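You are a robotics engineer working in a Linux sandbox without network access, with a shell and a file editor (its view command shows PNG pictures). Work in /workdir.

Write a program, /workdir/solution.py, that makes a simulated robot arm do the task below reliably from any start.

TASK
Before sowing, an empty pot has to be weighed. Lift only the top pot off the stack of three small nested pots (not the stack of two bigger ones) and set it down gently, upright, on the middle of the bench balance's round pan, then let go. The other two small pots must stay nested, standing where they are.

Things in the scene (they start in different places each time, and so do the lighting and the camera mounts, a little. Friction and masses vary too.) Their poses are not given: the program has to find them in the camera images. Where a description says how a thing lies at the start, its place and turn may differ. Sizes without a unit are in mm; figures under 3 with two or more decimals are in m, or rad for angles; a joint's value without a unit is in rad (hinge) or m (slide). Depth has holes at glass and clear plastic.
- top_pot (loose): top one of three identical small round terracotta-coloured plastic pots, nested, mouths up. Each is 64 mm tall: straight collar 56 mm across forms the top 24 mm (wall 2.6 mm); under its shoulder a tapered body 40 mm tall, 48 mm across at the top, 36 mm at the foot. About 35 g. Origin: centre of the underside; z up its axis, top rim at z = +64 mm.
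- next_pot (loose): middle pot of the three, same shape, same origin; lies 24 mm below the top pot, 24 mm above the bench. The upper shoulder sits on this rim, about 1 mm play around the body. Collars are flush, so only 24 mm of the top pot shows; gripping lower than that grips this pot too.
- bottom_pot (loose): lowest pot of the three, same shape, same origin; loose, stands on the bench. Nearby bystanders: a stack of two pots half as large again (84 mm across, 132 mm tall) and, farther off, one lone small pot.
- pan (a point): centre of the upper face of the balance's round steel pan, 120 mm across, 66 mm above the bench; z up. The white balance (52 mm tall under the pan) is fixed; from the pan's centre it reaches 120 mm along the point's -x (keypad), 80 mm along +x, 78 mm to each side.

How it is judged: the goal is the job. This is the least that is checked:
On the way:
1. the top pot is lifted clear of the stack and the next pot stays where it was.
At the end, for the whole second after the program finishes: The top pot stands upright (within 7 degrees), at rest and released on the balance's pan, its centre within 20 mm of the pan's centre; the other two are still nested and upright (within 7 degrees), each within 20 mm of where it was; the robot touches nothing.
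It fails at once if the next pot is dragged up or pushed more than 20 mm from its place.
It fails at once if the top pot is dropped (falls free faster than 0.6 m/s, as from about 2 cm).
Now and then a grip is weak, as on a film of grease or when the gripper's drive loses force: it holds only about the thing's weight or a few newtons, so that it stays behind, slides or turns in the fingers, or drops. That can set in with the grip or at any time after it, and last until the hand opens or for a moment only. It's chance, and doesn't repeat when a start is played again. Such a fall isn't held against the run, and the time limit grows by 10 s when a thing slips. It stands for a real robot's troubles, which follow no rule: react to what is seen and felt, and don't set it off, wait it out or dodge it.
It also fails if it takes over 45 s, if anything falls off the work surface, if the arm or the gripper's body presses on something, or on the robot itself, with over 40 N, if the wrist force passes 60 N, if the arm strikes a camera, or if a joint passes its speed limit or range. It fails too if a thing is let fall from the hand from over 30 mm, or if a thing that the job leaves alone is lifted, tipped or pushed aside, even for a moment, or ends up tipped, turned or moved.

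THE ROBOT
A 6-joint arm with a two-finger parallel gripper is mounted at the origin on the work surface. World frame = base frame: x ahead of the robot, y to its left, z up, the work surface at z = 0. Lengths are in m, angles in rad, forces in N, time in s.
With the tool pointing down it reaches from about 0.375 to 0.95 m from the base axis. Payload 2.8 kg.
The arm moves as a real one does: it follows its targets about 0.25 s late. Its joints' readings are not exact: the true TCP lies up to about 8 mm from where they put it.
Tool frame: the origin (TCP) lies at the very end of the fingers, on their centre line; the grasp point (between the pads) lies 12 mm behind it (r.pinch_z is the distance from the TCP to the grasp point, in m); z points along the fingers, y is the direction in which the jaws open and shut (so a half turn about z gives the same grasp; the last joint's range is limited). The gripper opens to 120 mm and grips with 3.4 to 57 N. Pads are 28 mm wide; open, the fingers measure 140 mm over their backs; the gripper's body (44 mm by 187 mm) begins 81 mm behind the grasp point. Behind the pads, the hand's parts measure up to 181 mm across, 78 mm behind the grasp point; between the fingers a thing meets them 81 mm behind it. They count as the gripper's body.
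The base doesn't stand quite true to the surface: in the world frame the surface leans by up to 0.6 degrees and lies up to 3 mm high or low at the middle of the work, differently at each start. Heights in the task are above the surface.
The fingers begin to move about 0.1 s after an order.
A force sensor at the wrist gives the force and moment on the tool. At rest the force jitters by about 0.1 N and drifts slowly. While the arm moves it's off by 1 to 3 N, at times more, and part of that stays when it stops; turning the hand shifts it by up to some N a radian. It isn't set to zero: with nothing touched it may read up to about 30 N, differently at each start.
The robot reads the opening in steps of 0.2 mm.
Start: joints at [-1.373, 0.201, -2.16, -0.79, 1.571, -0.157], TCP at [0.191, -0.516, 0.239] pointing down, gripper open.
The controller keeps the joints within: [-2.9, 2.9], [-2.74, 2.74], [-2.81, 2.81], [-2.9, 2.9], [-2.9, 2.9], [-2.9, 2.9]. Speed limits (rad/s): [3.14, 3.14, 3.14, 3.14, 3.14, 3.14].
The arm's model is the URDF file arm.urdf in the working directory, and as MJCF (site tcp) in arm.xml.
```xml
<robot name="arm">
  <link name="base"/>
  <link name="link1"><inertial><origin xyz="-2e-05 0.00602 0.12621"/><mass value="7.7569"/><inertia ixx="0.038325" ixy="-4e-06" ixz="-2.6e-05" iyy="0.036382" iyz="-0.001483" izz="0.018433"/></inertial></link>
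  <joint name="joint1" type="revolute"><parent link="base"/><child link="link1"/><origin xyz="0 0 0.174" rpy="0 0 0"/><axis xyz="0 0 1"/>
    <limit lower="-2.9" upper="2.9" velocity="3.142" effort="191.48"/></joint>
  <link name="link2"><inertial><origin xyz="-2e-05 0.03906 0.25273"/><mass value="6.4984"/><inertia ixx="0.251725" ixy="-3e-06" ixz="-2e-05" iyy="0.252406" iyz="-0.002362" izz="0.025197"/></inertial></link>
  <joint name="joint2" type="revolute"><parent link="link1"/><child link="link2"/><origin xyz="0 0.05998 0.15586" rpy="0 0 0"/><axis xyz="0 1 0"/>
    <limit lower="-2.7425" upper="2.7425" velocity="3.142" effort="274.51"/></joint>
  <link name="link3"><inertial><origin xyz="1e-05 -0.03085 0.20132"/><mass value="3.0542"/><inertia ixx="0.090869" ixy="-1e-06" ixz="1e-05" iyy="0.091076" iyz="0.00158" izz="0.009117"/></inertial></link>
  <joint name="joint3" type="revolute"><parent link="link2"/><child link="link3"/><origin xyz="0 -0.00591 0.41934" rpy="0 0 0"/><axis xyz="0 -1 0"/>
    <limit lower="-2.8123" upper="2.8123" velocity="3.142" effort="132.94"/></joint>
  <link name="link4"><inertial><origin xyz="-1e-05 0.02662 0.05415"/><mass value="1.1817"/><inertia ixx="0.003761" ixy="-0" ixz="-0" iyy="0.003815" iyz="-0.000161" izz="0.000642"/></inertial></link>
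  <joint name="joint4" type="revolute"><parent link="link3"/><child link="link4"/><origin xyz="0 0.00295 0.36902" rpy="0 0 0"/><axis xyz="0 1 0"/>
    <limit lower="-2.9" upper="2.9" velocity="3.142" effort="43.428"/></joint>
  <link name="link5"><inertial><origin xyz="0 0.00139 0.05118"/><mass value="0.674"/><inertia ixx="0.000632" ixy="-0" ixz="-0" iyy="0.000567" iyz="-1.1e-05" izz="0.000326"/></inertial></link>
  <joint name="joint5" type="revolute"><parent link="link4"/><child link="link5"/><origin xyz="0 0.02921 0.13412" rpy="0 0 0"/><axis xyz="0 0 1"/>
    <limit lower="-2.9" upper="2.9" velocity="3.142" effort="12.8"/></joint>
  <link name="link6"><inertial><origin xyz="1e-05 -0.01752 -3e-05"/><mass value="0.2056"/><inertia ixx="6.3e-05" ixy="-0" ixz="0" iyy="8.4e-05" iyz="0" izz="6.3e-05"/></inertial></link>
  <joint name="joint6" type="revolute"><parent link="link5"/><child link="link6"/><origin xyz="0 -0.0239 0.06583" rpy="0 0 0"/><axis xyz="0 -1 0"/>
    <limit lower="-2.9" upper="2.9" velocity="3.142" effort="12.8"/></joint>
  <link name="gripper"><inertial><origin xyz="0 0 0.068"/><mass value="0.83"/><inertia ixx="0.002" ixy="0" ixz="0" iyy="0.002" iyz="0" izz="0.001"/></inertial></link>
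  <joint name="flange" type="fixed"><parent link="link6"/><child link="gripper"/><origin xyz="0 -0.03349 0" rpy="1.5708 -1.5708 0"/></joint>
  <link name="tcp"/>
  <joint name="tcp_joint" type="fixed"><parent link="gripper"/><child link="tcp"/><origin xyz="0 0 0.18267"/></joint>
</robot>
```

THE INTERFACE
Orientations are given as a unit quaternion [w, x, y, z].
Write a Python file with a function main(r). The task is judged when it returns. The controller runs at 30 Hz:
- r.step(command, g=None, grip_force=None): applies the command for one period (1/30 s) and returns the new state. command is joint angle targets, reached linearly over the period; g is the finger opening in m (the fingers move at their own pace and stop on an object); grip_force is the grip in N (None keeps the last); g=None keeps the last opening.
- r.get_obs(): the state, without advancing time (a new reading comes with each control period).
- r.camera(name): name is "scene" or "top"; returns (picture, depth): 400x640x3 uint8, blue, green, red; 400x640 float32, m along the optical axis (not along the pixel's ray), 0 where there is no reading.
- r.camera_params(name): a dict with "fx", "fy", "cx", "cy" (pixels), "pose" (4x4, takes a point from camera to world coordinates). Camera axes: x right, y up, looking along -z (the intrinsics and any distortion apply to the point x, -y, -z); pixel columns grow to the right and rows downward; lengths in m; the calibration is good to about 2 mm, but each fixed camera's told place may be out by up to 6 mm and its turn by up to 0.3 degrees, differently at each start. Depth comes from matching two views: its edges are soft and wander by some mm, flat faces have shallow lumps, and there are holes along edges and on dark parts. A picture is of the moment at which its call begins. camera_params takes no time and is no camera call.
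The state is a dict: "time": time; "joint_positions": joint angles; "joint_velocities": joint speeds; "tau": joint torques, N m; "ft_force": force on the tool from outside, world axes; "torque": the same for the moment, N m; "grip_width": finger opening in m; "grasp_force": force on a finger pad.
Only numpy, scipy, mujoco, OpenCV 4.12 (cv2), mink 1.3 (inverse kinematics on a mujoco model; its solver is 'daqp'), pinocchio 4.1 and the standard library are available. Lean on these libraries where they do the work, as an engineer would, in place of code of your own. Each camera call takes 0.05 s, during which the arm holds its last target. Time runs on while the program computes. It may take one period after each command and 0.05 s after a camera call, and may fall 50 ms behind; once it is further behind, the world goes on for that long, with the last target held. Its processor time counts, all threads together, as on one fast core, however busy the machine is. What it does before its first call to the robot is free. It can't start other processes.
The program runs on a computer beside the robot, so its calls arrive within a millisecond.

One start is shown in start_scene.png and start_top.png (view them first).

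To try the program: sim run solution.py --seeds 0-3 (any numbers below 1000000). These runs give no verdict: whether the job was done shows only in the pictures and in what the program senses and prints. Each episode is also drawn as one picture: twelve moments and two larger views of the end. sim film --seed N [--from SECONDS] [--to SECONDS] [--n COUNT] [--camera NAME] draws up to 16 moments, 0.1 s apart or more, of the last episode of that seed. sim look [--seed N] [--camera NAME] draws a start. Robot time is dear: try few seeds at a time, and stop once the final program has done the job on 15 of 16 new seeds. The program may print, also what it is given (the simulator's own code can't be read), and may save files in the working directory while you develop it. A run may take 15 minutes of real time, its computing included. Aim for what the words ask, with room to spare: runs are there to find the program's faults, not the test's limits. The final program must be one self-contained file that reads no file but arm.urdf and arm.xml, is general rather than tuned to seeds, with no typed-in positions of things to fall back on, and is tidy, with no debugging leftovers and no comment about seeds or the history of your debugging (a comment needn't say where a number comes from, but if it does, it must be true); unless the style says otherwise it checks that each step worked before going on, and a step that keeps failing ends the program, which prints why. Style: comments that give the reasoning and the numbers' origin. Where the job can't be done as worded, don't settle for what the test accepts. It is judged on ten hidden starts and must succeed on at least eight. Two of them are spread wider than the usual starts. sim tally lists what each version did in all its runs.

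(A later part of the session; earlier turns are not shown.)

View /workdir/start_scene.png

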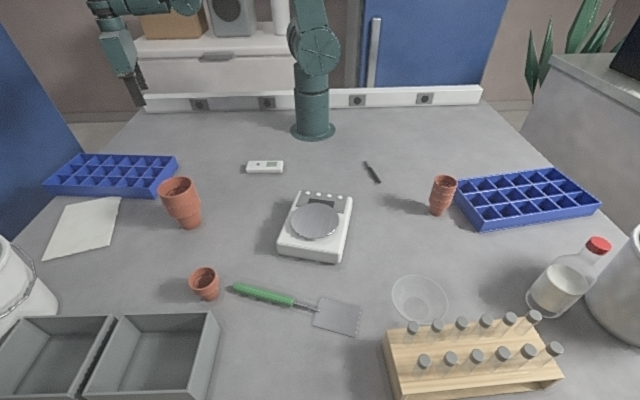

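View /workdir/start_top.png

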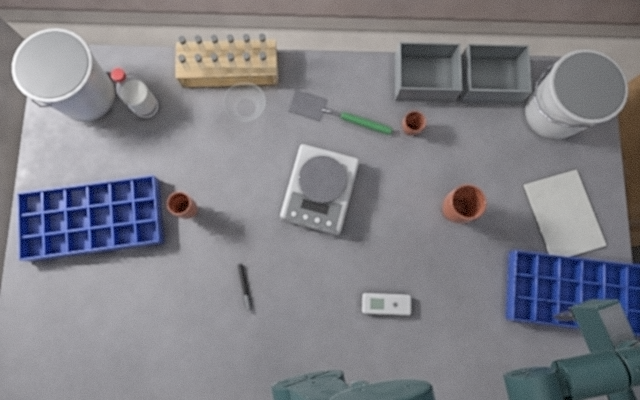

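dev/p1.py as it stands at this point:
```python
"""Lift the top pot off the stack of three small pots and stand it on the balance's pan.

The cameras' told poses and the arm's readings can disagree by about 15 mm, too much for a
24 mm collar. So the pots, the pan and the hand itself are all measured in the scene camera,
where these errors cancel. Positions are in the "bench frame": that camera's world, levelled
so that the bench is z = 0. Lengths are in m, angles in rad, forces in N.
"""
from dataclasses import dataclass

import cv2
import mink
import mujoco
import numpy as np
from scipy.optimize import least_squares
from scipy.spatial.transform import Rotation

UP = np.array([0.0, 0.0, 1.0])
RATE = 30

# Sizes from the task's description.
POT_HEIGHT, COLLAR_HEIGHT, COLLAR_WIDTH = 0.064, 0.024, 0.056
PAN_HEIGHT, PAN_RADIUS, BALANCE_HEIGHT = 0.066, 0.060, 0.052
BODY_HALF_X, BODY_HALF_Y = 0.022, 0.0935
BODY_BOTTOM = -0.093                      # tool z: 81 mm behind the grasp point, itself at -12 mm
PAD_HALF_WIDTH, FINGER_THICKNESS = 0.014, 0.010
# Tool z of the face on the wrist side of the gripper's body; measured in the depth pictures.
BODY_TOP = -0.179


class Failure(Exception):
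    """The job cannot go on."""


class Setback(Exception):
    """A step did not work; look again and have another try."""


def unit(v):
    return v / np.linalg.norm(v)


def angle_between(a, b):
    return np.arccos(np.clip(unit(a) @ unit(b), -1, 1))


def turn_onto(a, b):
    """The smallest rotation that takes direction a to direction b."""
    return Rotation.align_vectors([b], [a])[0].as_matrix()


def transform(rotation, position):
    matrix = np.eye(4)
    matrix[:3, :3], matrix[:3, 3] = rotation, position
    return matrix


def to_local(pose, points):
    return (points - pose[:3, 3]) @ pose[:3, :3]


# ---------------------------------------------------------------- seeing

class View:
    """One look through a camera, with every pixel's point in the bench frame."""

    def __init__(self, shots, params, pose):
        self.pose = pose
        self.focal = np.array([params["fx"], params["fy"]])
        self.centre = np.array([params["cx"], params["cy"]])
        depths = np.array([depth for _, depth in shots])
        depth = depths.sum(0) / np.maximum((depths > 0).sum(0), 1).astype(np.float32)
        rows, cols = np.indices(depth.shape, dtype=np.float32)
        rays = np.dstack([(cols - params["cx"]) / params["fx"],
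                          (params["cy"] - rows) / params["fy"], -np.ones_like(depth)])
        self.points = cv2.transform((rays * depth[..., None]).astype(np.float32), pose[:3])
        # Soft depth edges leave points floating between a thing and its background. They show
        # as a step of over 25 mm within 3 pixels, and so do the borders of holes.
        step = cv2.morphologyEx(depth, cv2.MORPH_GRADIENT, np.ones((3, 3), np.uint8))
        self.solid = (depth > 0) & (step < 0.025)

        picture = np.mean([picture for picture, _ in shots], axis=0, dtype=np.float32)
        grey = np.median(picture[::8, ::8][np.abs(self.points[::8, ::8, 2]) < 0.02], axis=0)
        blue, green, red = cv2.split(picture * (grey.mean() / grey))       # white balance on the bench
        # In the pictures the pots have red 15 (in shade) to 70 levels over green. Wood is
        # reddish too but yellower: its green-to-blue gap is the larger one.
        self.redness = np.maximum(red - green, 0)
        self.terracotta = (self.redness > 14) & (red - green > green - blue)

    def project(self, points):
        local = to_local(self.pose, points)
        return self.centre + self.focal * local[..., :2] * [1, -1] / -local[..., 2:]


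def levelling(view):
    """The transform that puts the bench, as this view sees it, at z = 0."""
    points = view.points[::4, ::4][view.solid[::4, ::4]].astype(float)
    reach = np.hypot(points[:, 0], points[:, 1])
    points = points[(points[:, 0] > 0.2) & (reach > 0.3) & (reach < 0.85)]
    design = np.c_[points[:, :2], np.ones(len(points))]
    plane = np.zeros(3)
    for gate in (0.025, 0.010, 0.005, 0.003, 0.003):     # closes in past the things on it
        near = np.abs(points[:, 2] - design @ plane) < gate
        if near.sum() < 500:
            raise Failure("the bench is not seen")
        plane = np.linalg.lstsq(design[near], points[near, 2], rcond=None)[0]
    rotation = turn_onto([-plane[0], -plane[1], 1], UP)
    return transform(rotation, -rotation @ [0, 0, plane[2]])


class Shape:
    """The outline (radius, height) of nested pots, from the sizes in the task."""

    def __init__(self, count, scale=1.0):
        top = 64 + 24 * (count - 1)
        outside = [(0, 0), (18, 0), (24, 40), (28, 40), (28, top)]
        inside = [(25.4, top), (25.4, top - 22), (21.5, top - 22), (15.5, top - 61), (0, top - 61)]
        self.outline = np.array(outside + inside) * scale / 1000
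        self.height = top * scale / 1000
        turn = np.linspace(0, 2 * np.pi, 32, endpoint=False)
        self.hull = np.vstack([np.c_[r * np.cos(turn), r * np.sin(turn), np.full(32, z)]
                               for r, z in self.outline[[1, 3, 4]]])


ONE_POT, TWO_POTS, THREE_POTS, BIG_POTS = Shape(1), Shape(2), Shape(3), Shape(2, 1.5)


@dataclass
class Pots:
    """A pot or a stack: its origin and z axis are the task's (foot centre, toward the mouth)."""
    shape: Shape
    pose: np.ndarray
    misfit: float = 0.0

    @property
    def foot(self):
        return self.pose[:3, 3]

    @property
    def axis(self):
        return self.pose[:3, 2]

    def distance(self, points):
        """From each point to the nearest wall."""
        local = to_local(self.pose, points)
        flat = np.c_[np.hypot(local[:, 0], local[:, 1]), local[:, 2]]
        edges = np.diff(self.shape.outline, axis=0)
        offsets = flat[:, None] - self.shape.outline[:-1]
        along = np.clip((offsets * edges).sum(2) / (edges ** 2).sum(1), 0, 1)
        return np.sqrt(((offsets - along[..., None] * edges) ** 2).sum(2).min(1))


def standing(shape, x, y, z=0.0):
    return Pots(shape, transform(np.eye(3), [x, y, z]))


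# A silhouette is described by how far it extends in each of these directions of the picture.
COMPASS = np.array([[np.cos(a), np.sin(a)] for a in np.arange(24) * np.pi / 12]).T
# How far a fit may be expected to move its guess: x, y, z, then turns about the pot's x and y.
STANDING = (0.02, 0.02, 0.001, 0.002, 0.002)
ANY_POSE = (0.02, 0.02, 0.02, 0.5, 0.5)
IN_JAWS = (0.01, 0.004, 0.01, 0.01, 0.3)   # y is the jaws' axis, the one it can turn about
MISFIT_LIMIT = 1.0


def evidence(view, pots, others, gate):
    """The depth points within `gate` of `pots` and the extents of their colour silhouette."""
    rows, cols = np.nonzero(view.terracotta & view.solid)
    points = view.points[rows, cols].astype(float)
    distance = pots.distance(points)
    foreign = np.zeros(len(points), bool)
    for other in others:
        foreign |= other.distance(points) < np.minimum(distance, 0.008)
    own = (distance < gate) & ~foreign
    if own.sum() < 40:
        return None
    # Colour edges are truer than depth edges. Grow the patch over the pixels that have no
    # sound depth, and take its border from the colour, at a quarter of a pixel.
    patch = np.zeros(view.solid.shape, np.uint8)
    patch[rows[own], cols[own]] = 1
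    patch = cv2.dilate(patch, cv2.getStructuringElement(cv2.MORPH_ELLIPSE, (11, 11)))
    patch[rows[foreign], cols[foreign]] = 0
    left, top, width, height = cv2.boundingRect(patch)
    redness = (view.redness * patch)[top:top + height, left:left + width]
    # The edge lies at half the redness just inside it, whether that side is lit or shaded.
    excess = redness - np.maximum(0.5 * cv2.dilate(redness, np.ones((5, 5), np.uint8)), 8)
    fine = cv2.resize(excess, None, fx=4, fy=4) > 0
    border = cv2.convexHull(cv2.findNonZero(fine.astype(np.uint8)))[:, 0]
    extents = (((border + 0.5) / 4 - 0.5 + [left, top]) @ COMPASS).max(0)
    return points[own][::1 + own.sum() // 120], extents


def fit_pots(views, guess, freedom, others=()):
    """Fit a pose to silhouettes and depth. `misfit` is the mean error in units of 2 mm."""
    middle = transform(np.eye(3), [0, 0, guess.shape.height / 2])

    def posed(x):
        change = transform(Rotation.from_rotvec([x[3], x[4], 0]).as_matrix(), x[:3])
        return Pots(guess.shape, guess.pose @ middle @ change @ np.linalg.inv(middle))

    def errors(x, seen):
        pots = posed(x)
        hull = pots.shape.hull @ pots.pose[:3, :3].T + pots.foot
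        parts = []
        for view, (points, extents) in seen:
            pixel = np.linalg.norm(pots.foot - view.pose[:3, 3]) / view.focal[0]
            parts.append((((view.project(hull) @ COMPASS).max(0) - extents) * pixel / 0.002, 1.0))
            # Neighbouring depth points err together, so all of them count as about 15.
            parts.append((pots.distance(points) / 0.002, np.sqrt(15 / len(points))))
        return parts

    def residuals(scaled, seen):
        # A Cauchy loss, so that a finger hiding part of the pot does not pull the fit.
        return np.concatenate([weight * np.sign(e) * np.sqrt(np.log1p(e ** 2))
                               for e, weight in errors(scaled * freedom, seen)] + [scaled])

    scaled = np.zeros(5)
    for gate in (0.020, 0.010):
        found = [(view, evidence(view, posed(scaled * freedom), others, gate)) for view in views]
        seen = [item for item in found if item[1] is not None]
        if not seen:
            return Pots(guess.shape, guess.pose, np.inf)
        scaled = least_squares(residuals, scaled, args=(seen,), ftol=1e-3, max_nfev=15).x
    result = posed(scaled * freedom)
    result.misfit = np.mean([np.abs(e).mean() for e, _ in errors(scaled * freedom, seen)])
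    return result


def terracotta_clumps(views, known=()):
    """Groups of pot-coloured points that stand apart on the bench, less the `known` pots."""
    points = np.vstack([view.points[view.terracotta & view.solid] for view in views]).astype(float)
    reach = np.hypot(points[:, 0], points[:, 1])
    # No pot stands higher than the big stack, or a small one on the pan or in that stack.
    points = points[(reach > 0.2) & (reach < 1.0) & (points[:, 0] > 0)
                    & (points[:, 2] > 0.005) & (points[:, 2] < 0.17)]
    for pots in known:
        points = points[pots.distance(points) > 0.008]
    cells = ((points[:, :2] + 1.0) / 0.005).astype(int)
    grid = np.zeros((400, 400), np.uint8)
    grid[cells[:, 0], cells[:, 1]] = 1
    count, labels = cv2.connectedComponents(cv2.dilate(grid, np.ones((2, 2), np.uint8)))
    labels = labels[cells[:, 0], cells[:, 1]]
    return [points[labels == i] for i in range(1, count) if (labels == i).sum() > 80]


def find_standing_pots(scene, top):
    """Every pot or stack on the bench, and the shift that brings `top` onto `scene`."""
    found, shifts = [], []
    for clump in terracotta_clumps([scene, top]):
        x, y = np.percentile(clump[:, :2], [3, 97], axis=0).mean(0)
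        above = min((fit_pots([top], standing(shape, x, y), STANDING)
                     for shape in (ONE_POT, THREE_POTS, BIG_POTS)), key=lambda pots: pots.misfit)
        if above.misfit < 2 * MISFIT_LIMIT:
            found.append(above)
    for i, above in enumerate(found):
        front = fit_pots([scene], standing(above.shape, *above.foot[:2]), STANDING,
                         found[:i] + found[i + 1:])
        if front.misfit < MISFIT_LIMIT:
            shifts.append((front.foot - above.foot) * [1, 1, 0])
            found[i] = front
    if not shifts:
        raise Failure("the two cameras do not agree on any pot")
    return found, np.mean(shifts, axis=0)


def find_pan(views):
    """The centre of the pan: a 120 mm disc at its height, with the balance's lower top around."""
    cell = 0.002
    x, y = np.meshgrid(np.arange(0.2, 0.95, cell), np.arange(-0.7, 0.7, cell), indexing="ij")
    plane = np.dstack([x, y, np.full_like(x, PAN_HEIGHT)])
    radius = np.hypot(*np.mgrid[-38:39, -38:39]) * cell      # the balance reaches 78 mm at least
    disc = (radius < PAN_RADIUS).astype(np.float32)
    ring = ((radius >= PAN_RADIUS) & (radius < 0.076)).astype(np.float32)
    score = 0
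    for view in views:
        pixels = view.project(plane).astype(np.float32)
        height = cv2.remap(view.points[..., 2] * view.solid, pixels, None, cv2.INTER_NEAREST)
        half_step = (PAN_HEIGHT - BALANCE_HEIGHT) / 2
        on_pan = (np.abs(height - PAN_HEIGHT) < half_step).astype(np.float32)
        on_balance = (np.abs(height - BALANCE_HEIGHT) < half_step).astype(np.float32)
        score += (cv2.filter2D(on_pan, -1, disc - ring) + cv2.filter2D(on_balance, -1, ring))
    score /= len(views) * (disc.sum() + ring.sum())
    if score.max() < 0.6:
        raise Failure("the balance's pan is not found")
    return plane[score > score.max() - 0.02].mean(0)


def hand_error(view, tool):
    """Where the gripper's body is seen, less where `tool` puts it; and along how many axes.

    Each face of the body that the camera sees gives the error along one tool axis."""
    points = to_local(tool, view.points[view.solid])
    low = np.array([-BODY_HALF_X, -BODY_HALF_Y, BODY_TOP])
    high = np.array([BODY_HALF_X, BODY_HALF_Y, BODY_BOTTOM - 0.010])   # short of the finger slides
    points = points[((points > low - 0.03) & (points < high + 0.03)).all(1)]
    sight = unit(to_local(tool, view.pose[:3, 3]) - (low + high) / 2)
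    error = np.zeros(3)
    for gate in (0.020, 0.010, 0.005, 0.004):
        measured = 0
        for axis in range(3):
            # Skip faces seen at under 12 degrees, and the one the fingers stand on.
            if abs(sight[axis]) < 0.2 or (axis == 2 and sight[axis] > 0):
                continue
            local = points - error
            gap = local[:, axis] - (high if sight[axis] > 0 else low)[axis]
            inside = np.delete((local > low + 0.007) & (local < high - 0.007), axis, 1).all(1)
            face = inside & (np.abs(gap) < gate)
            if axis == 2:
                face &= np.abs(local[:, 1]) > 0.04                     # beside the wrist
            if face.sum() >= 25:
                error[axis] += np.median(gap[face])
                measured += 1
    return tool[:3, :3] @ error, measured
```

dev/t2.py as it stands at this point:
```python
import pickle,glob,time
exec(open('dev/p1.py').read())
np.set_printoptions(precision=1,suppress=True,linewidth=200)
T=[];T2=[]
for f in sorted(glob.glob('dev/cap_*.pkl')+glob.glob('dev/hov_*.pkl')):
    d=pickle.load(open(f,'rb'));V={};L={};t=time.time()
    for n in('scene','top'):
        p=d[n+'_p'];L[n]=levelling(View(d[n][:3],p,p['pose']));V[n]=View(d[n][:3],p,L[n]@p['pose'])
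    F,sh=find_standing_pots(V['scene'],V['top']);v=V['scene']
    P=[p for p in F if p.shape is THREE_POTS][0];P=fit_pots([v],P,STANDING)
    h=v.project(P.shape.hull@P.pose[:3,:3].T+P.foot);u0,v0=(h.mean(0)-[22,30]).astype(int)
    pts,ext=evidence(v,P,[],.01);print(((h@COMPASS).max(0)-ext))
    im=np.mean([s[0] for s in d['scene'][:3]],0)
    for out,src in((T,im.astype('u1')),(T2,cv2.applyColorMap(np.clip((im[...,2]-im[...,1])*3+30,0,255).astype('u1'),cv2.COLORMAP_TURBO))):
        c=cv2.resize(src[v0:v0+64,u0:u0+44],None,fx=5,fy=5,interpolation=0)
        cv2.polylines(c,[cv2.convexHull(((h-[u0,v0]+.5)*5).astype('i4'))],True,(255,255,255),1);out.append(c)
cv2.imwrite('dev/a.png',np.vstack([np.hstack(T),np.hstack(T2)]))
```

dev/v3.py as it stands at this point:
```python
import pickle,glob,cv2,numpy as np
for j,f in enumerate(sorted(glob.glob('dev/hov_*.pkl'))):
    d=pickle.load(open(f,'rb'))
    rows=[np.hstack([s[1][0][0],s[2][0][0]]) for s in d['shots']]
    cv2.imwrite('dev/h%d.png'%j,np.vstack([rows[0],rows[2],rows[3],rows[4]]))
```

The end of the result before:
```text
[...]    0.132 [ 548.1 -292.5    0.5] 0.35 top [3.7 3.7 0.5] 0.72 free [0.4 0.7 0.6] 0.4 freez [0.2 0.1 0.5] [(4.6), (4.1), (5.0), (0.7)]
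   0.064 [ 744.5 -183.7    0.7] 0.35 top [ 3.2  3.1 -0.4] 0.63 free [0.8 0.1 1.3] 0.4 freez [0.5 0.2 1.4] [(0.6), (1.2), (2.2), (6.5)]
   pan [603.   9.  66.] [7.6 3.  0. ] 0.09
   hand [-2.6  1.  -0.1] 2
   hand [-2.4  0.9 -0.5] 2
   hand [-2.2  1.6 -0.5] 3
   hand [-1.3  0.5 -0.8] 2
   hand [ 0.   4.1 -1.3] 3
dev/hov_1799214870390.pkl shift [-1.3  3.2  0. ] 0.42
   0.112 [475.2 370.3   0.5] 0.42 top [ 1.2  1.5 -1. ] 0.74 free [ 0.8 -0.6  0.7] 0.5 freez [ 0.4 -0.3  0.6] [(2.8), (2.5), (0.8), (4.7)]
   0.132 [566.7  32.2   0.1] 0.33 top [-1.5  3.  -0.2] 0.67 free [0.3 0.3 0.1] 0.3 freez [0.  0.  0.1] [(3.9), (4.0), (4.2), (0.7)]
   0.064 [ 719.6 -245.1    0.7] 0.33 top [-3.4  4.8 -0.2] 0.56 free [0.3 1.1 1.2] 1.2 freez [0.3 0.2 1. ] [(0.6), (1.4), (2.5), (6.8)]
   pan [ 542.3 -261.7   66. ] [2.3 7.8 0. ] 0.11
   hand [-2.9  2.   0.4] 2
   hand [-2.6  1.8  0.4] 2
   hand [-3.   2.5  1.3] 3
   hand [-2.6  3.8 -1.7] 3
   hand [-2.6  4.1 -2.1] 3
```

```bash
cd /workdir; cat > dev/p2.py <<'E'


# ---------------------------------------------------------------- moving

class Arm:
    """Moves the tool between poses of the bench frame."""

    def __init__(self, r, level):
        self.r = r
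        self.level = level
        self.model = mujoco.MjModel.from_xml_path("arm.xml")
        self.config = mink.Configuration(self.model)
        self.task = mink.FrameTask("tcp", "site", position_cost=1.0, orientation_cost=0.3)
        self.state = r.get_obs()
        self.home = np.array(self.state["joint_positions"])
        self.command = self.home.copy()
        self.error = np.zeros(3)          # the hand as seen, less the hand by its joint readings

    def forward(self, q):
        self.config.update(q)
        pose = self.level @ self.config.get_transform_frame_to_world("tcp", "site").as_matrix()
        pose[:3, 3] += self.error
        return pose

    def tool(self):
        return self.forward(self.state["joint_positions"])

    def inverse(self, pose, seed):
        """Joint angles for `pose` near `seed`, or None."""
        target = np.linalg.inv(self.level) @ shifted(pose, -self.error)
        self.task.set_target(mink.SE3.from_matrix(target))
        self.config.update(seed)
        for _ in range(25):
            if np.abs(self.task.compute_error(self.config)).max() < 5e-5:
                return self.config.q
            step = mink.solve_ik(self.config, [self.task], 1.0, "daqp", damping=1e-6)
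            # Short steps keep the solution on the seed's elbow branch.
            self.config.integrate_inplace(step / max(1.0, np.abs(step).max() / 0.3), 1.0)
        return None

    def posture(self, pose):
        """Elbow-up joint angles for `pose`, well off the limits and the arm's own base, or None."""
        seed = self.home.copy()
        seed[0] = np.arctan2(pose[1, 3], pose[0, 3])
        seed[5] = 0.0
        facing = self.forward(seed)[:3, :3].T @ pose[:3, 1]
        seed[5] = np.clip(np.arctan2(-facing[0], facing[1]), -2.5, 2.5)
        q = self.inverse(pose, seed)
        if q is None or (np.abs(q) > self.model.jnt_range[:, 1] - 0.12).any():
            return None
        # At the stated least reach, 0.375 m, the fourth joint is 0.185 m from the base's axis.
        wrist = self.config.data.body("link4").xpos
        return q if np.hypot(wrist[0], wrist[1]) > 0.18 and wrist[:2] @ pose[:2, 3] > 0 else None

    def wrist_points(self, q):
        self.config.update(q)
        points = [self.config.data.body(name).xpos for name in ("link4", "link5", "link6")]
        return np.array(points) @ self.level[:3, :3].T + self.level[:3, 3]

    def step(self, opening=None, force=None):
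        self.state = self.r.step(self.command, opening, force)

    def wait(self, seconds):
        for _ in range(round(seconds * RATE)):
            self.step()

    def halt(self):
        """Stop where the arm is, dropping the 0.25 s of motion that it still owes."""
        self.command = np.array(self.state["joint_positions"])
        self.step()

    def move(self, goal, speed, tolerance=0.001, bulge=0.0, watch=None):
        """Go to `goal` along `route`, peaking at `speed`, and let the arm catch up to within
        `tolerance`. `watch` is called every period and may raise."""
        first, last = self.command, self.posture(goal)
        if last is None:
            raise Failure(f"the pose at {goal[:3, 3].round(3)} is out of reach")
        shares = np.linspace(0, 1, 13)
        places = route(self.forward(first)[:3, 3], goal[:3, 3], bulge, shares)
        knots = []
        for share, place in zip(shares, places):
            # Turning as a plain joint move would keeps the wrist within its range.
            seed = first + share * (last - first)
            knots.append(self.inverse(transform(self.forward(seed)[:3, :3], place), seed))
            if knots[-1] is None:
                raise Failure("the way leads out of reach")
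        path = CubicSpline(shares, knots)
        length = np.linalg.norm(np.diff(places, axis=0), axis=1).sum()
        # A minimum-jerk move peaks at 1.875 times its mean speed.
        seconds = 1.875 * max(length / speed, np.abs(path(shares, 1)).max() / JOINT_SPEED, 0.2)
        count = int(np.ceil(seconds * RATE))
        for tick in range(1, count + 2 * RATE):
            t = min(tick / count, 1.0)
            self.command = path(t ** 3 * (10 - 15 * t + 6 * t ** 2))
            self.step()
            if watch:
                watch()
            if t == 1.0 and np.linalg.norm(self.tool()[:3, 3] - goal[:3, 3]) < tolerance:
                return
        raise Failure("the arm does not get to its target")

    def feel_down(self, travel):
        """Creep down until the wrist feels a support, by at most `travel`. True if it did."""
        start = self.forward(self.command)
        recent = [self.state["ft_force"][2]]
        for tick in range(1, int((travel / CREEP_SPEED + 0.3) * RATE)):
            depth = min(tick * CREEP_SPEED / RATE, travel)
            self.command = self.inverse(shifted(start, -depth * UP), self.command)
            self.step()
            recent.append(self.state["ft_force"][2])
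            # The sensor is not zeroed and drifts, so compare with the last half second.
            if recent[-1] - np.median(recent[-15:]) > TOUCH_FORCE:
                self.halt()
                return True
        return False

    def set_fingers(self, opening, force=None):
        """Order an opening and wait until the fingers have come to a stop."""
        widths = []
        for _ in range(2 * RATE):
            self.step(opening, force)
            widths.append(self.state["grip_width"])
            if len(widths) > 9 and np.ptp(widths[-5:]) < 0.0003:     # they start 0.1 s late
                break
        return widths[-1]


def shifted(pose, offset):
    return transform(pose[:3, :3], pose[:3, 3] + offset)


def at_height(pose, z):
    return shifted(pose, (z - pose[2, 3]) * UP)


def route(start, end, bulge, shares):
    """An arc round the base, which never cuts inside the arm's reach; `bulge` bows it outward."""
    polar = [np.array([np.hypot(p[0], p[1]), np.arctan2(p[1], p[0]), p[2]]) for p in (start, end)]
    reach, bearing, z = (polar[0] + np.outer(shares, polar[1] - polar[0])).T
    reach = reach + bulge * np.sin(np.pi * shares)
    return np.c_[reach * np.cos(bearing), reach * np.sin(bearing), z]


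# ---------------------------------------------------------------- the job

class Job:
    def __init__(self, r):
        self.r = r
        self.params, self.poses = {}, {}
        levels = {}
        for name in ("scene", "top"):
            params = self.params[name] = r.camera_params(name)
            self.poses[name] = np.array(params["pose"])
            levels[name] = levelling(self.look(name, frames=1))
            self.poses[name] = levels[name] @ self.poses[name]
        self.arm = Arm(r, levels["scene"])
        self.survey()

    def look(self, name="scene", frames=3):
        return View([self.r.camera(name) for _ in range(frames)], self.params[name], self.poses[name])

    def survey(self):
        """Find the stack, the other pots, the pan and all that the hand must keep clear of."""
        scene = self.look()
        found, shift = find_standing_pots(scene, self.look("top"))
        self.poses["top"] = shifted(self.poses["top"], shift)
        top = self.look("top")
        stacks = [pots for pots in found if pots.shape is THREE_POTS]
        if not stacks:
            raise Failure("the stack of three small pots is not found")
        stack = min(stacks, key=lambda pots: pots.misfit)
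        self.bystanders = [pots for pots in found if pots is not stack]
        self.rest = standing(TWO_POTS, *stack.foot[:2])
        self.pan = find_pan([scene, top])

        points = np.vstack([view.points[::2, ::2][view.solid[::2, ::2]] for view in (scene, top)])
        # Below 8 mm lie the bench's own lumps; above 0.22 m or behind x = 0.25 m, the parked arm.
        points = points[(points[:, 2] > 0.008) & (points[:, 2] < 0.22) & (points[:, 0] > 0.25)]
        points = points[np.linalg.norm(points[:, :2] - stack.foot[:2], axis=1) > 0.045]
        self.obstacles = np.vstack([points] + [pots.hull() for pots in self.bystanders + [self.rest]])
        print(f"stack at {stack.foot[:2].round(3)}, pan at {self.pan[:2].round(3)}")

    def top_of_stack(self):
        return standing(ONE_POT, *self.rest.foot[:2], 2 * COLLAR_HEIGHT)

    # ---- choosing poses

    def clearance(self, tool, q):
        """The least gap between the open hand or the wrist and the things around."""
        near = self.obstacles[np.abs(self.obstacles[:, :2] - tool[:2, 3]).max(1) < 0.4]
        gaps = [cdist(self.arm.wrist_points(q), near).min() - WRIST_RADIUS]
        local = to_local(tool, near)
        for half_x, half_y, back, front in (
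                (PAD_HALF_WIDTH, OPENING / 2 + FINGER_THICKNESS, BODY_BOTTOM, 0.0),
                (BODY_HALF_X, BODY_HALF_Y, BODY_TOP, BODY_BOTTOM)):
            centre = np.array([0, 0, (back + front) / 2])
            half = np.array([half_x, half_y, (front - back) / 2])
            gaps.append(np.linalg.norm(np.maximum(np.abs(local - centre) - half, 0), axis=1).min())
            gaps.append(tool[2, 3] + tool[2, :3] @ centre - np.abs(tool[2, :3]) @ half)   # the bench
        return min(gaps)

    def view_cost(self, tool):
        """0 when the camera sees the hand cornerwise, so both its side and its end; and more
        when the hand leans toward the camera and hides the pot."""
        sight = unit((self.poses["scene"][:3, 3] - tool[:3, 3]) * [1, 1, 0])
        return abs(np.arcsin(abs(sight @ tool[:3, 1])) - np.pi / 4) + 2 * max(0, -sight @ tool[:3, 2])

    def best_pose(self, candidates, what):
        """Of (cost, tool pose) pairs, the cheapest that is reachable and has room."""
        best, best_cost = None, np.inf
        for cost, tool in sorted(candidates, key=lambda pair: pair[0]):
            if cost >= best_cost:
                break
            q = self.arm.posture(tool)
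            if q is None:
                continue
            gap = self.clearance(tool, q)
            # Under 4 mm is within the measuring error; up to 15 mm more room is worth having.
            cost += 60 * max(0, 0.015 - gap)
            if gap > 0.004 and cost < best_cost and self.arm.posture(backed_off(tool)) is not None:
                best, best_cost = tool, cost
        if best is None:
            raise Failure(f"there is no room or reach to {what}")
        return best

    def grasp_pose(self, pot):
        """Jaws across the collar. A standing pot is taken along its axis; a fallen one at a
        slant from the mouth's side, so that the hand can stand it up by leaning the other way."""
        collar = pot.foot + (POT_HEIGHT - COLLAR_HEIGHT / 2) * pot.axis
        level = np.cross(UP, pot.axis) if pot.axis[2] < 0.999 else np.array([0.0, 1.0, 0.0])
        candidates = []
        for roll in np.radians(np.arange(0, 360, 15)):
            jaws = Rotation.from_rotvec(roll * pot.axis).apply(unit(level))
            for slant in np.radians([0, 35, 45, 55, 65, 75, -35, -45, -55, -65, -75]):
                fingers = Rotation.from_rotvec(slant * jaws).apply(-pot.axis)
                lean = angle_between(fingers, -UP)
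                if lean > np.radians(42):
                    continue
                # Across the pot, the pads' middle (12 mm from the tips) goes onto its axis.
                past = GRASP_DEPTH - COLLAR_HEIGHT / 2 + 0.008 * abs(np.sin(slant))
                tool = transform(np.c_[np.cross(jaws, fingers), jaws, fingers], collar + past * fingers)
                cost = 2 * abs(slant) + lean + 2 * abs(jaws[2]) + self.view_cost(tool)
                candidates.append((cost + self.turn_cost(tool), tool))
        return self.best_pose(candidates, "grasp the pot as it lies")

    def turn_cost(self, tool):
        return 0.15 * angle_between(tool[:3, 1], self.arm.tool()[:3, 1])

    def placing_pose(self, grip):
        """The tool pose that stands the pot, held at `grip` in the tool frame, on the pan."""
        now = self.arm.tool()[:3, :3]
        upright = turn_onto(now @ grip[:3, 2], UP) @ now
        candidates = []
        for yaw in np.radians(np.arange(0, 360, 15)):
            rotation = Rotation.from_rotvec(yaw * UP).as_matrix() @ upright
            tool = transform(rotation, self.pan - rotation @ grip[:3, 3])
            candidates.append((self.view_cost(tool) + 2 * self.turn_cost(tool), tool))
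        return self.best_pose(candidates, "stand the pot on the pan")

    def carrying_route(self, start, end):
        """The bulge and foot height of a way that passes round tall things, not over them."""
        options = []
        for bulge in (0, -0.04, 0.04, -0.08, 0.08, -0.12, 0.12, -0.16, 0.16):
            places = route(start, end, bulge, np.linspace(0, 1, 25))
            reach = np.hypot(places[:, 0], places[:, 1])
            if bulge and not (0.39 < reach.min() and reach.max() < 0.75):
                continue
            # The fingers' backs are 38 mm from the pot's axis; the rest allows for the arm's lag.
            gap = cKDTree(places[:, :2]).query(self.obstacles[:, :2], distance_upper_bound=0.07)[0]
            height = self.obstacles[np.isfinite(gap), 2].max(initial=TWO_POTS.height) + CARRY_GAP
            options.append((height + 0.1 * abs(bulge), bulge, height))
        return min(options)[1:]

    # ---- checks

    def locate_hand(self, view):
        """Update the hand's error from a picture. True if it was measured along all three axes."""
        error, axes = hand_error(view, self.arm.tool())
        self.arm.error += error
        return axes == 3

    def check_holding(self):
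        # A pot that has slid out lets the fingers shut; one held by its body gives 48 mm or less.
        if self.arm.state["grip_width"] < 0.030:
            raise Setback("the pot has slipped out of the fingers")

    def see_grip(self, view, grip):
        """The pot's pose in the tool frame: `grip`, unless the picture shows that it has moved."""
        self.check_holding()
        tool = self.arm.tool()
        others = self.bystanders + [self.rest]
        fits = []
        for turn in (0.0, -0.5, 0.5, -1.0, 1.0):         # about the jaws' axis, through the pads
            pads = transform(np.eye(3), [0, 0, -GRASP_DEPTH / 2])
            swing = transform(Rotation.from_rotvec([0, turn, 0]).as_matrix(), np.zeros(3))
            guess = Pots(ONE_POT, tool @ pads @ swing @ np.linalg.inv(pads) @ grip)
            fits.append(fit_pots([view], guess, IN_JAWS, others))
            if fits[-1].misfit < 0.6 * MISFIT_LIMIT:
                break
        seen = min(fits, key=lambda pots: pots.misfit)
        new = np.linalg.inv(tool) @ seen.pose
        print("DBG grip", round(seen.misfit, 2), len(fits), ((new - grip)[:3, 3] * 1e3).round(1), np.degrees(angle_between(new[:3, 2], grip[:3, 2])).round(1), self.arm.error.round(4))
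        # The fit scatters by about 2 mm and 3 degrees, so only clearly more counts as a slip.
        moved = (np.linalg.norm((new - grip)[:3, 3]) > 0.005
                 or angle_between(new[:3, 2], grip[:3, 2]) > np.radians(6))
        return new if moved and seen.misfit < 1.5 * MISFIT_LIMIT else grip

    def check_rest(self, view, pot):
        """The two lower pots must still stand where they were."""
        seen = fit_pots([view], self.rest, STANDING, self.bystanders + [pot])
        print("DBG rest", round(seen.misfit, 2), ((seen.foot - self.rest.foot) * 1e3).round(1))
        if seen.misfit < MISFIT_LIMIT and np.linalg.norm(seen.foot - self.rest.foot) < 0.010:
            return True
        return False

    # ---- steps

    def pick(self, pot):
        """Grasp the pot by its collar. Returns its pose in the tool frame."""
        arm = self.arm
        grasp = self.grasp_pose(pot)
        hover = backed_off(grasp)
        arm.step(OPENING, GRIP_FORCE)
        arm.move(at_height(hover, max(hover[2, 3], TRAVEL_HEIGHT)), FAST, tolerance=0.02)
        for _ in range(3):
            arm.move(hover, MEDIUM, tolerance=0.002)
            before = arm.error.copy()
            complete = self.locate_hand(self.look())
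            print("DBG hand", complete, (arm.error * 1e3).round(1), round(arm.state["time"], 1))
            # A fallen pot has room to spare; the stack needs a full measurement that repeats.
            if (complete or pot.axis[2] < 0.9) and np.linalg.norm(arm.error - before) < 0.002:
                break
        else:
            raise Setback("the hand cannot be located in the picture")

        unloaded = np.array(arm.state["ft_force"])

        def check_force():
            if np.linalg.norm(arm.state["ft_force"] - unloaded) > BUMP_FORCE:
                arm.halt()
                raise Setback("the fingers met something on the way in")

        arm.move(grasp, SLOW, tolerance=0.0007, watch=check_force)
        width = arm.set_fingers(0.0, GRIP_FORCE)
        print("DBG width", width, arm.state["grasp_force"], (arm.state["ft_force"] - unloaded).round(1), round(arm.state["time"], 1))
        if abs(width - COLLAR_WIDTH) > 0.004:
            raise Setback(f"the fingers shut to {width * 1000:.0f} mm, not on the collar")
        # Name the pot's own y after the jaws' axis, as the fit in the jaws expects.
        grip = np.linalg.inv(arm.tool()) @ pot.pose
        axis = unit(grip[:3, 2] * [1, 0, 1])
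        return transform(np.c_[np.cross([0, 1, 0], axis), [0, 1, 0], axis], grip[:3, 3] * [1, 0, 1])

    def carry(self, grip):
        """Lift the pot clear, check it and the stack, and bring it over the pan."""
        arm = self.arm
        start = arm.tool()
        bulge, height = self.carrying_route(start[:3, 3], self.pan)
        # However the hand turns, no part of the pot hangs lower than this under the TCP.
        hang = np.linalg.norm(Pots(ONE_POT, grip).hull(), axis=1).max()
        height = max(height + hang, start[2, 3] + 0.02)
        arm.move(at_height(start, height), SLOW, tolerance=0.002, watch=self.check_holding)
        view = self.look()
        grip = self.see_grip(view, grip)
        self.check_rest(view, Pots(ONE_POT, arm.tool() @ grip))
        arm.move(at_height(self.placing_pose(grip), height), CARRY, 0.005, bulge, self.check_holding)
        return grip

    def set_down(self, grip):
        """Stand the pot on the pan by touch and let go."""
        arm = self.arm
        for _ in range(4):
            place = self.placing_pose(grip)
            arm.move(shifted(place, CARRY_GAP * UP), MEDIUM, tolerance=0.002, watch=self.check_holding)
            view = self.look()
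            self.locate_hand(view)
            planned, grip = grip, self.see_grip(view, grip)
            if grip is planned:
                break
            print("the pot has shifted in the fingers; adjusting")
        else:
            place = self.placing_pose(grip)
        arm.move(shifted(place, TOUCH_RANGE * UP), SLOW, watch=self.check_holding)
        felt = arm.feel_down(2 * TOUCH_RANGE)
        print("DBG touch", felt, ((arm.tool() - place)[:3, 3] * 1e3).round(1), round(arm.state["time"], 1))
        arm.set_fingers(OPENING)
        arm.move(at_height(arm.tool(), TRAVEL_HEIGHT), MEDIUM, tolerance=0.01)

    def on_pan(self, view):
        """True if the pot stands upright in the middle of the pan."""
        pot = fit_pots([view], standing(ONE_POT, *self.pan), STANDING, self.bystanders + [self.rest])
        print("DBG final", round(pot.misfit, 2), ((pot.foot - self.pan) * 1e3).round(1))
        return pot.misfit < MISFIT_LIMIT and np.linalg.norm(pot.foot - self.pan) < 0.010

    def find_again(self):
        """After a setback: free the hand and find out where the pot is now."""
        arm = self.arm
        arm.set_fingers(OPENING)
        tool = arm.forward(arm.command)
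        arm.move(at_height(tool, max(tool[2, 3], TRAVEL_HEIGHT)), MEDIUM, tolerance=0.01)
        view = self.look()
        three, two = (fit_pots([view], standing(shape, *self.rest.foot[:2]), STANDING, self.bystanders)
                      for shape in (THREE_POTS, TWO_POTS))
        print("DBG again", three.misfit, two.misfit)
        if three.misfit < min(0.7 * MISFIT_LIMIT, two.misfit):
            self.rest = standing(TWO_POTS, *three.foot[:2])
            return self.top_of_stack()

        arm.move(arm.forward(arm.home), FAST, tolerance=0.03)     # out of both cameras' way
        known = self.bystanders + [self.rest]
        pot = None
        for _ in range(6):                                        # a fallen pot may roll a while
            views = [self.look(frames=2), self.look("top", frames=2)]
            last, pot = pot, find_loose_pot(views, known, pot)
            if last and pot and np.linalg.norm(pot.hull().mean(0) - last.hull().mean(0)) < 0.002:
                print("DBG loose", pot.foot.round(4), pot.axis.round(2), pot.misfit, arm.state["time"])
                return pot
            arm.wait(0.2)
        raise Failure("the pot is not found at rest anywhere in view")

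    def run(self):
        pot = self.top_of_stack()
        for attempt in range(ATTEMPTS):
            if attempt:
                pot = self.find_again()
            try:
                if not (attempt and self.on_pan(self.look())):
                    self.set_down(self.carry(self.pick(pot)))
                view = self.look()
                if not self.on_pan(view):
                    raise Setback("the pot does not stand in the middle of the pan")
                self.check_rest(view, standing(ONE_POT, *self.pan))
                return
            except Setback as setback:
                print(f"{self.arm.state['time']:.1f} s: {setback}")
        raise Failure(f"{ATTEMPTS} tries have not worked")


def backed_off(tool):
    return shifted(tool, -STANDOFF * tool[:3, 2])


def main(r):
    try:
        Job(r).run()
        print("done: the pot stands on the pan")
    except Failure as failure:
        print(f"stopped: {failure}")
E
python3 - <<'E'
s=open('dev/p1.py').read()
s=s.replace("from scipy.optimize import least_squares\n","from scipy.interpolate import CubicSpline\nfrom scipy.optimize import least_squares\nfrom scipy.spatial import cKDTree\nfrom scipy.spatial.distance import cdist\n")
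s=s.replace("BODY_TOP = -0.179\n",'''BODY_TOP = -0.179
WRIST_RADIUS = 0.06       # a generous guess from the pictures

GRASP_DEPTH = 0.016       # fingertips below the rim: two thirds of the collar, 8 mm off the next pot
OPENING = 0.084           # 14 mm spare on each side of the collar
GRIP_FORCE = 15.0         # some 40 times the pot's weight, yet light for the gripper
STANDOFF = 0.050          # the tips wait 34 mm above the rim: twice the unmeasured error
TRAVEL_HEIGHT = 0.19      # fingertips well above the big stack's 132 mm
CARRY_GAP = 0.022         # under the carried pot: more than it can slide and still be held
TOUCH_RANGE = 0.005       # the pan is felt for from this far above to this far below its seen height
TOUCH_FORCE = 1.2         # well over the sensor's noise when creeping
BUMP_FORCE = 7.0          # over twice the sensor's usual error in motion
FAST, CARRY, MEDIUM, SLOW, CREEP_SPEED = 0.9, 0.45, 0.2, 0.1, 0.006      # m/s
JOINT_SPEED = 1.7         # rad/s, a little over half the limit
ATTEMPTS = 4
''')
s=s.replace('''    def distance(self, points):''','''    def hull(self):
        return self.shape.hull @ self.pose[:3, :3].T + self.foot

    def distance(self, points):''')
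s=s.replace("hull = pots.shape.hull @ pots.pose[:3, :3].T + pots.foot","hull = pots.hull()")
s=s.replace('''def find_pan(''','''def find_loose_pot(views, known, last=None):
    """The one small pot that is none of the `known` ones, in whatever pose; or None."""
    best = fit_pots(views, last, ANY_POSE, known) if last else None
    if best is None or best.misfit > MISFIT_LIMIT:
        # Mouth up, mouth down, or on its side, where the taper raises the mouth by 14 degrees.
        axes = [UP, -UP] + [unit(np.array([np.cos(a), np.sin(a), 0.25])) for a in np.arange(6) * np.pi / 3]
        fits = []
        for clump in sorted(terracotta_clumps(views, known), key=len)[-2:]:
            middle = np.percentile(clump, [3, 97], axis=0).mean(0)
            for axis in axes:
                guess = Pots(ONE_POT, transform(turn_onto(UP, axis), middle - axis * POT_HEIGHT / 2))
                fits.append(fit_pots(views, guess, ANY_POSE, known))
        best = min(fits, key=lambda pots: pots.misfit, default=None)
    if best is None or best.misfit > 1.5 * MISFIT_LIMIT:
        return None
    if angle_between(best.axis, UP) < np.radians(7):      # within the fit's scatter of upright
        return fit_pots(views, standing(ONE_POT, *best.foot), UPRIGHT, known)
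    return best


def find_pan(''')
s=s.replace("ANY_POSE = ","UPRIGHT = (0.02, 0.02, 0.02, 0.002, 0.002)\nANY_POSE = ")
open('solution.py','w').write(s+open('dev/p2.py').read())
E
cat > dev/fake.py <<'E'
# kinematic stand-in: replays saved pictures, checks planning and joint paths without robot time
import pickle,glob,time,sys
exec(open('solution.py').read())
class Fake:
    def __init__(s,d): s.d=d;s.q=np.array([-1.373,.201,-2.16,-.79,1.571,-.157]);s.t=0;s.g=.12;s.Q=[s.q]
    def camera_params(s,n): return s.d[n+'_p']
    def camera(s,n): s.t+=.05;return s.d[n][np.random.randint(3)]
    def get_obs(s): return dict(time=s.t,joint_positions=s.q.copy(),ft_force=np.zeros(3),grip_width=s.g,grasp_force=0)
    def step(s,c,g=None,f=None):
        s.q=s.q+(np.array(c)-s.q)*.13;s.Q.append(np.array(c));s.t+=1/30
        if g is not None:s.g=max(g,.056)
        return s.get_obs()
Job.locate_hand=lambda s,v:True
Job.see_grip=lambda s,v,g:g
Job.check_rest=lambda *a:True
if __name__=='__main__':
  for f in sorted(glob.glob('dev/cap_*.pkl')+glob.glob('dev/hov_*.pkl')):
    r=Fake(pickle.load(open(f,'rb')));t=time.time();j=Job(r);t1=time.time()
    g=j.pick(j.top_of_stack());print(j.carrying_route(j.arm.tool()[:3,3],j.pan));j.set_down(j.carry(g))
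    Q=np.array(r.Q);print('T',r.t,'cpu',t1-t,time.time()-t1,'vmax',abs(np.diff(Q,axis=0)).max()*30,Q.min(0).round(2),Q.max(0).round(2))
E
OMP_NUM_THREADS=1 python3 dev/fake.py | grep -v DBG
```

```text
stack at [0.62  0.086], pan at [ 0.533 -0.262]
(0, np.float64(0.10999999999999999))
T 14.299999999999963 cpu 0.5038366317749023 0.16108393669128418 vmax 1.5111172574063347 [-1.37  0.2  -2.16 -1.12  1.57 -0.16] [-0.    0.65 -1.98 -0.79  1.57  1.05]
stack at [ 0.568 -0.327], pan at [0.503 0.308]
(0.04, np.float64(0.10999999999999999))
T 15.233333333333293 cpu 0.5203125476837158 0.17783141136169434 vmax 1.6591274674471346 [-1.37  0.2  -2.16 -1.15  1.57 -0.16] [ 0.4   0.7  -1.88 -0.79  1.58  1.71]
stack at [0.448 0.313], pan at [ 0.539 -0.308]
(0.12, np.float64(0.10999999999999999))
T 16.199999999999967 cpu 0.5473172664642334 0.25542545318603516 vmax 1.6769200614517343 [-1.37  0.2  -2.26 -1.21  1.57 -0.16] [ 0.45  0.62 -1.74 -0.78  1.58  1.75]
stack at [ 0.437 -0.08 ], pan at [ 0.488 -0.312]
(0, np.float64(0.10999999999999999))
T 13.366666666666633 cpu 0.5946619510650635 0.20986151695251465 vmax 1.6388828709013559 [-1.37  0.13 -2.56 -1.51  1.57 -0.46] [-0.38  0.57 -2.14 -0.79  1.58  0.41]
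stack at [0.421 0.387], pan at [ 0.503 -0.008]
(0, np.float64(0.10999999999999999))
T 14.999999999999961 cpu 0.4063761234283447 0.16452574729919434 vmax 1.6735830622673697 [-1.37  0.2  -2.38 -1.28  1.57 -0.16] [ 0.59  0.58 -2.15 -0.79  1.58  1.9 ]
stack at [ 0.535 -0.181], pan at [0.565 0.296]
(0.12, np.float64(0.10999999999999999))
T 14.633333333333296 cpu 0.42168641090393066 0.2373964786529541 vmax 1.5729357952308587 [-1.37  0.2  -2.2  -1.18  1.57 -0.16] [ 0.35  0.65 -1.68 -0.76  1.57  1.65]
stack at [0.451 0.215], pan at [0.601 0.009]
(0, np.float64(0.10999999999999999))
T 14.033333333333298 cpu 0.6240220069885254 0.1662280559539795 vmax 1.6786969434903642 [-1.37  0.2  -2.39 -1.32  1.57 -0.16] [ 0.27  0.58 -2.05 -0.79  1.57  1.32]
stack at [0.475 0.37 ], pan at [ 0.54  -0.264]
(0.08, np.float64(0.10999999999999999))
T 16.166666666666632 cpu 0.41213417053222656 0.18572402000427246 vmax 1.6364008591502066 [-1.37  0.2  -2.16 -1.14  1.57 -0.16] [ 0.51  0.6  -1.83 -0.79  1.58  1.82]
```

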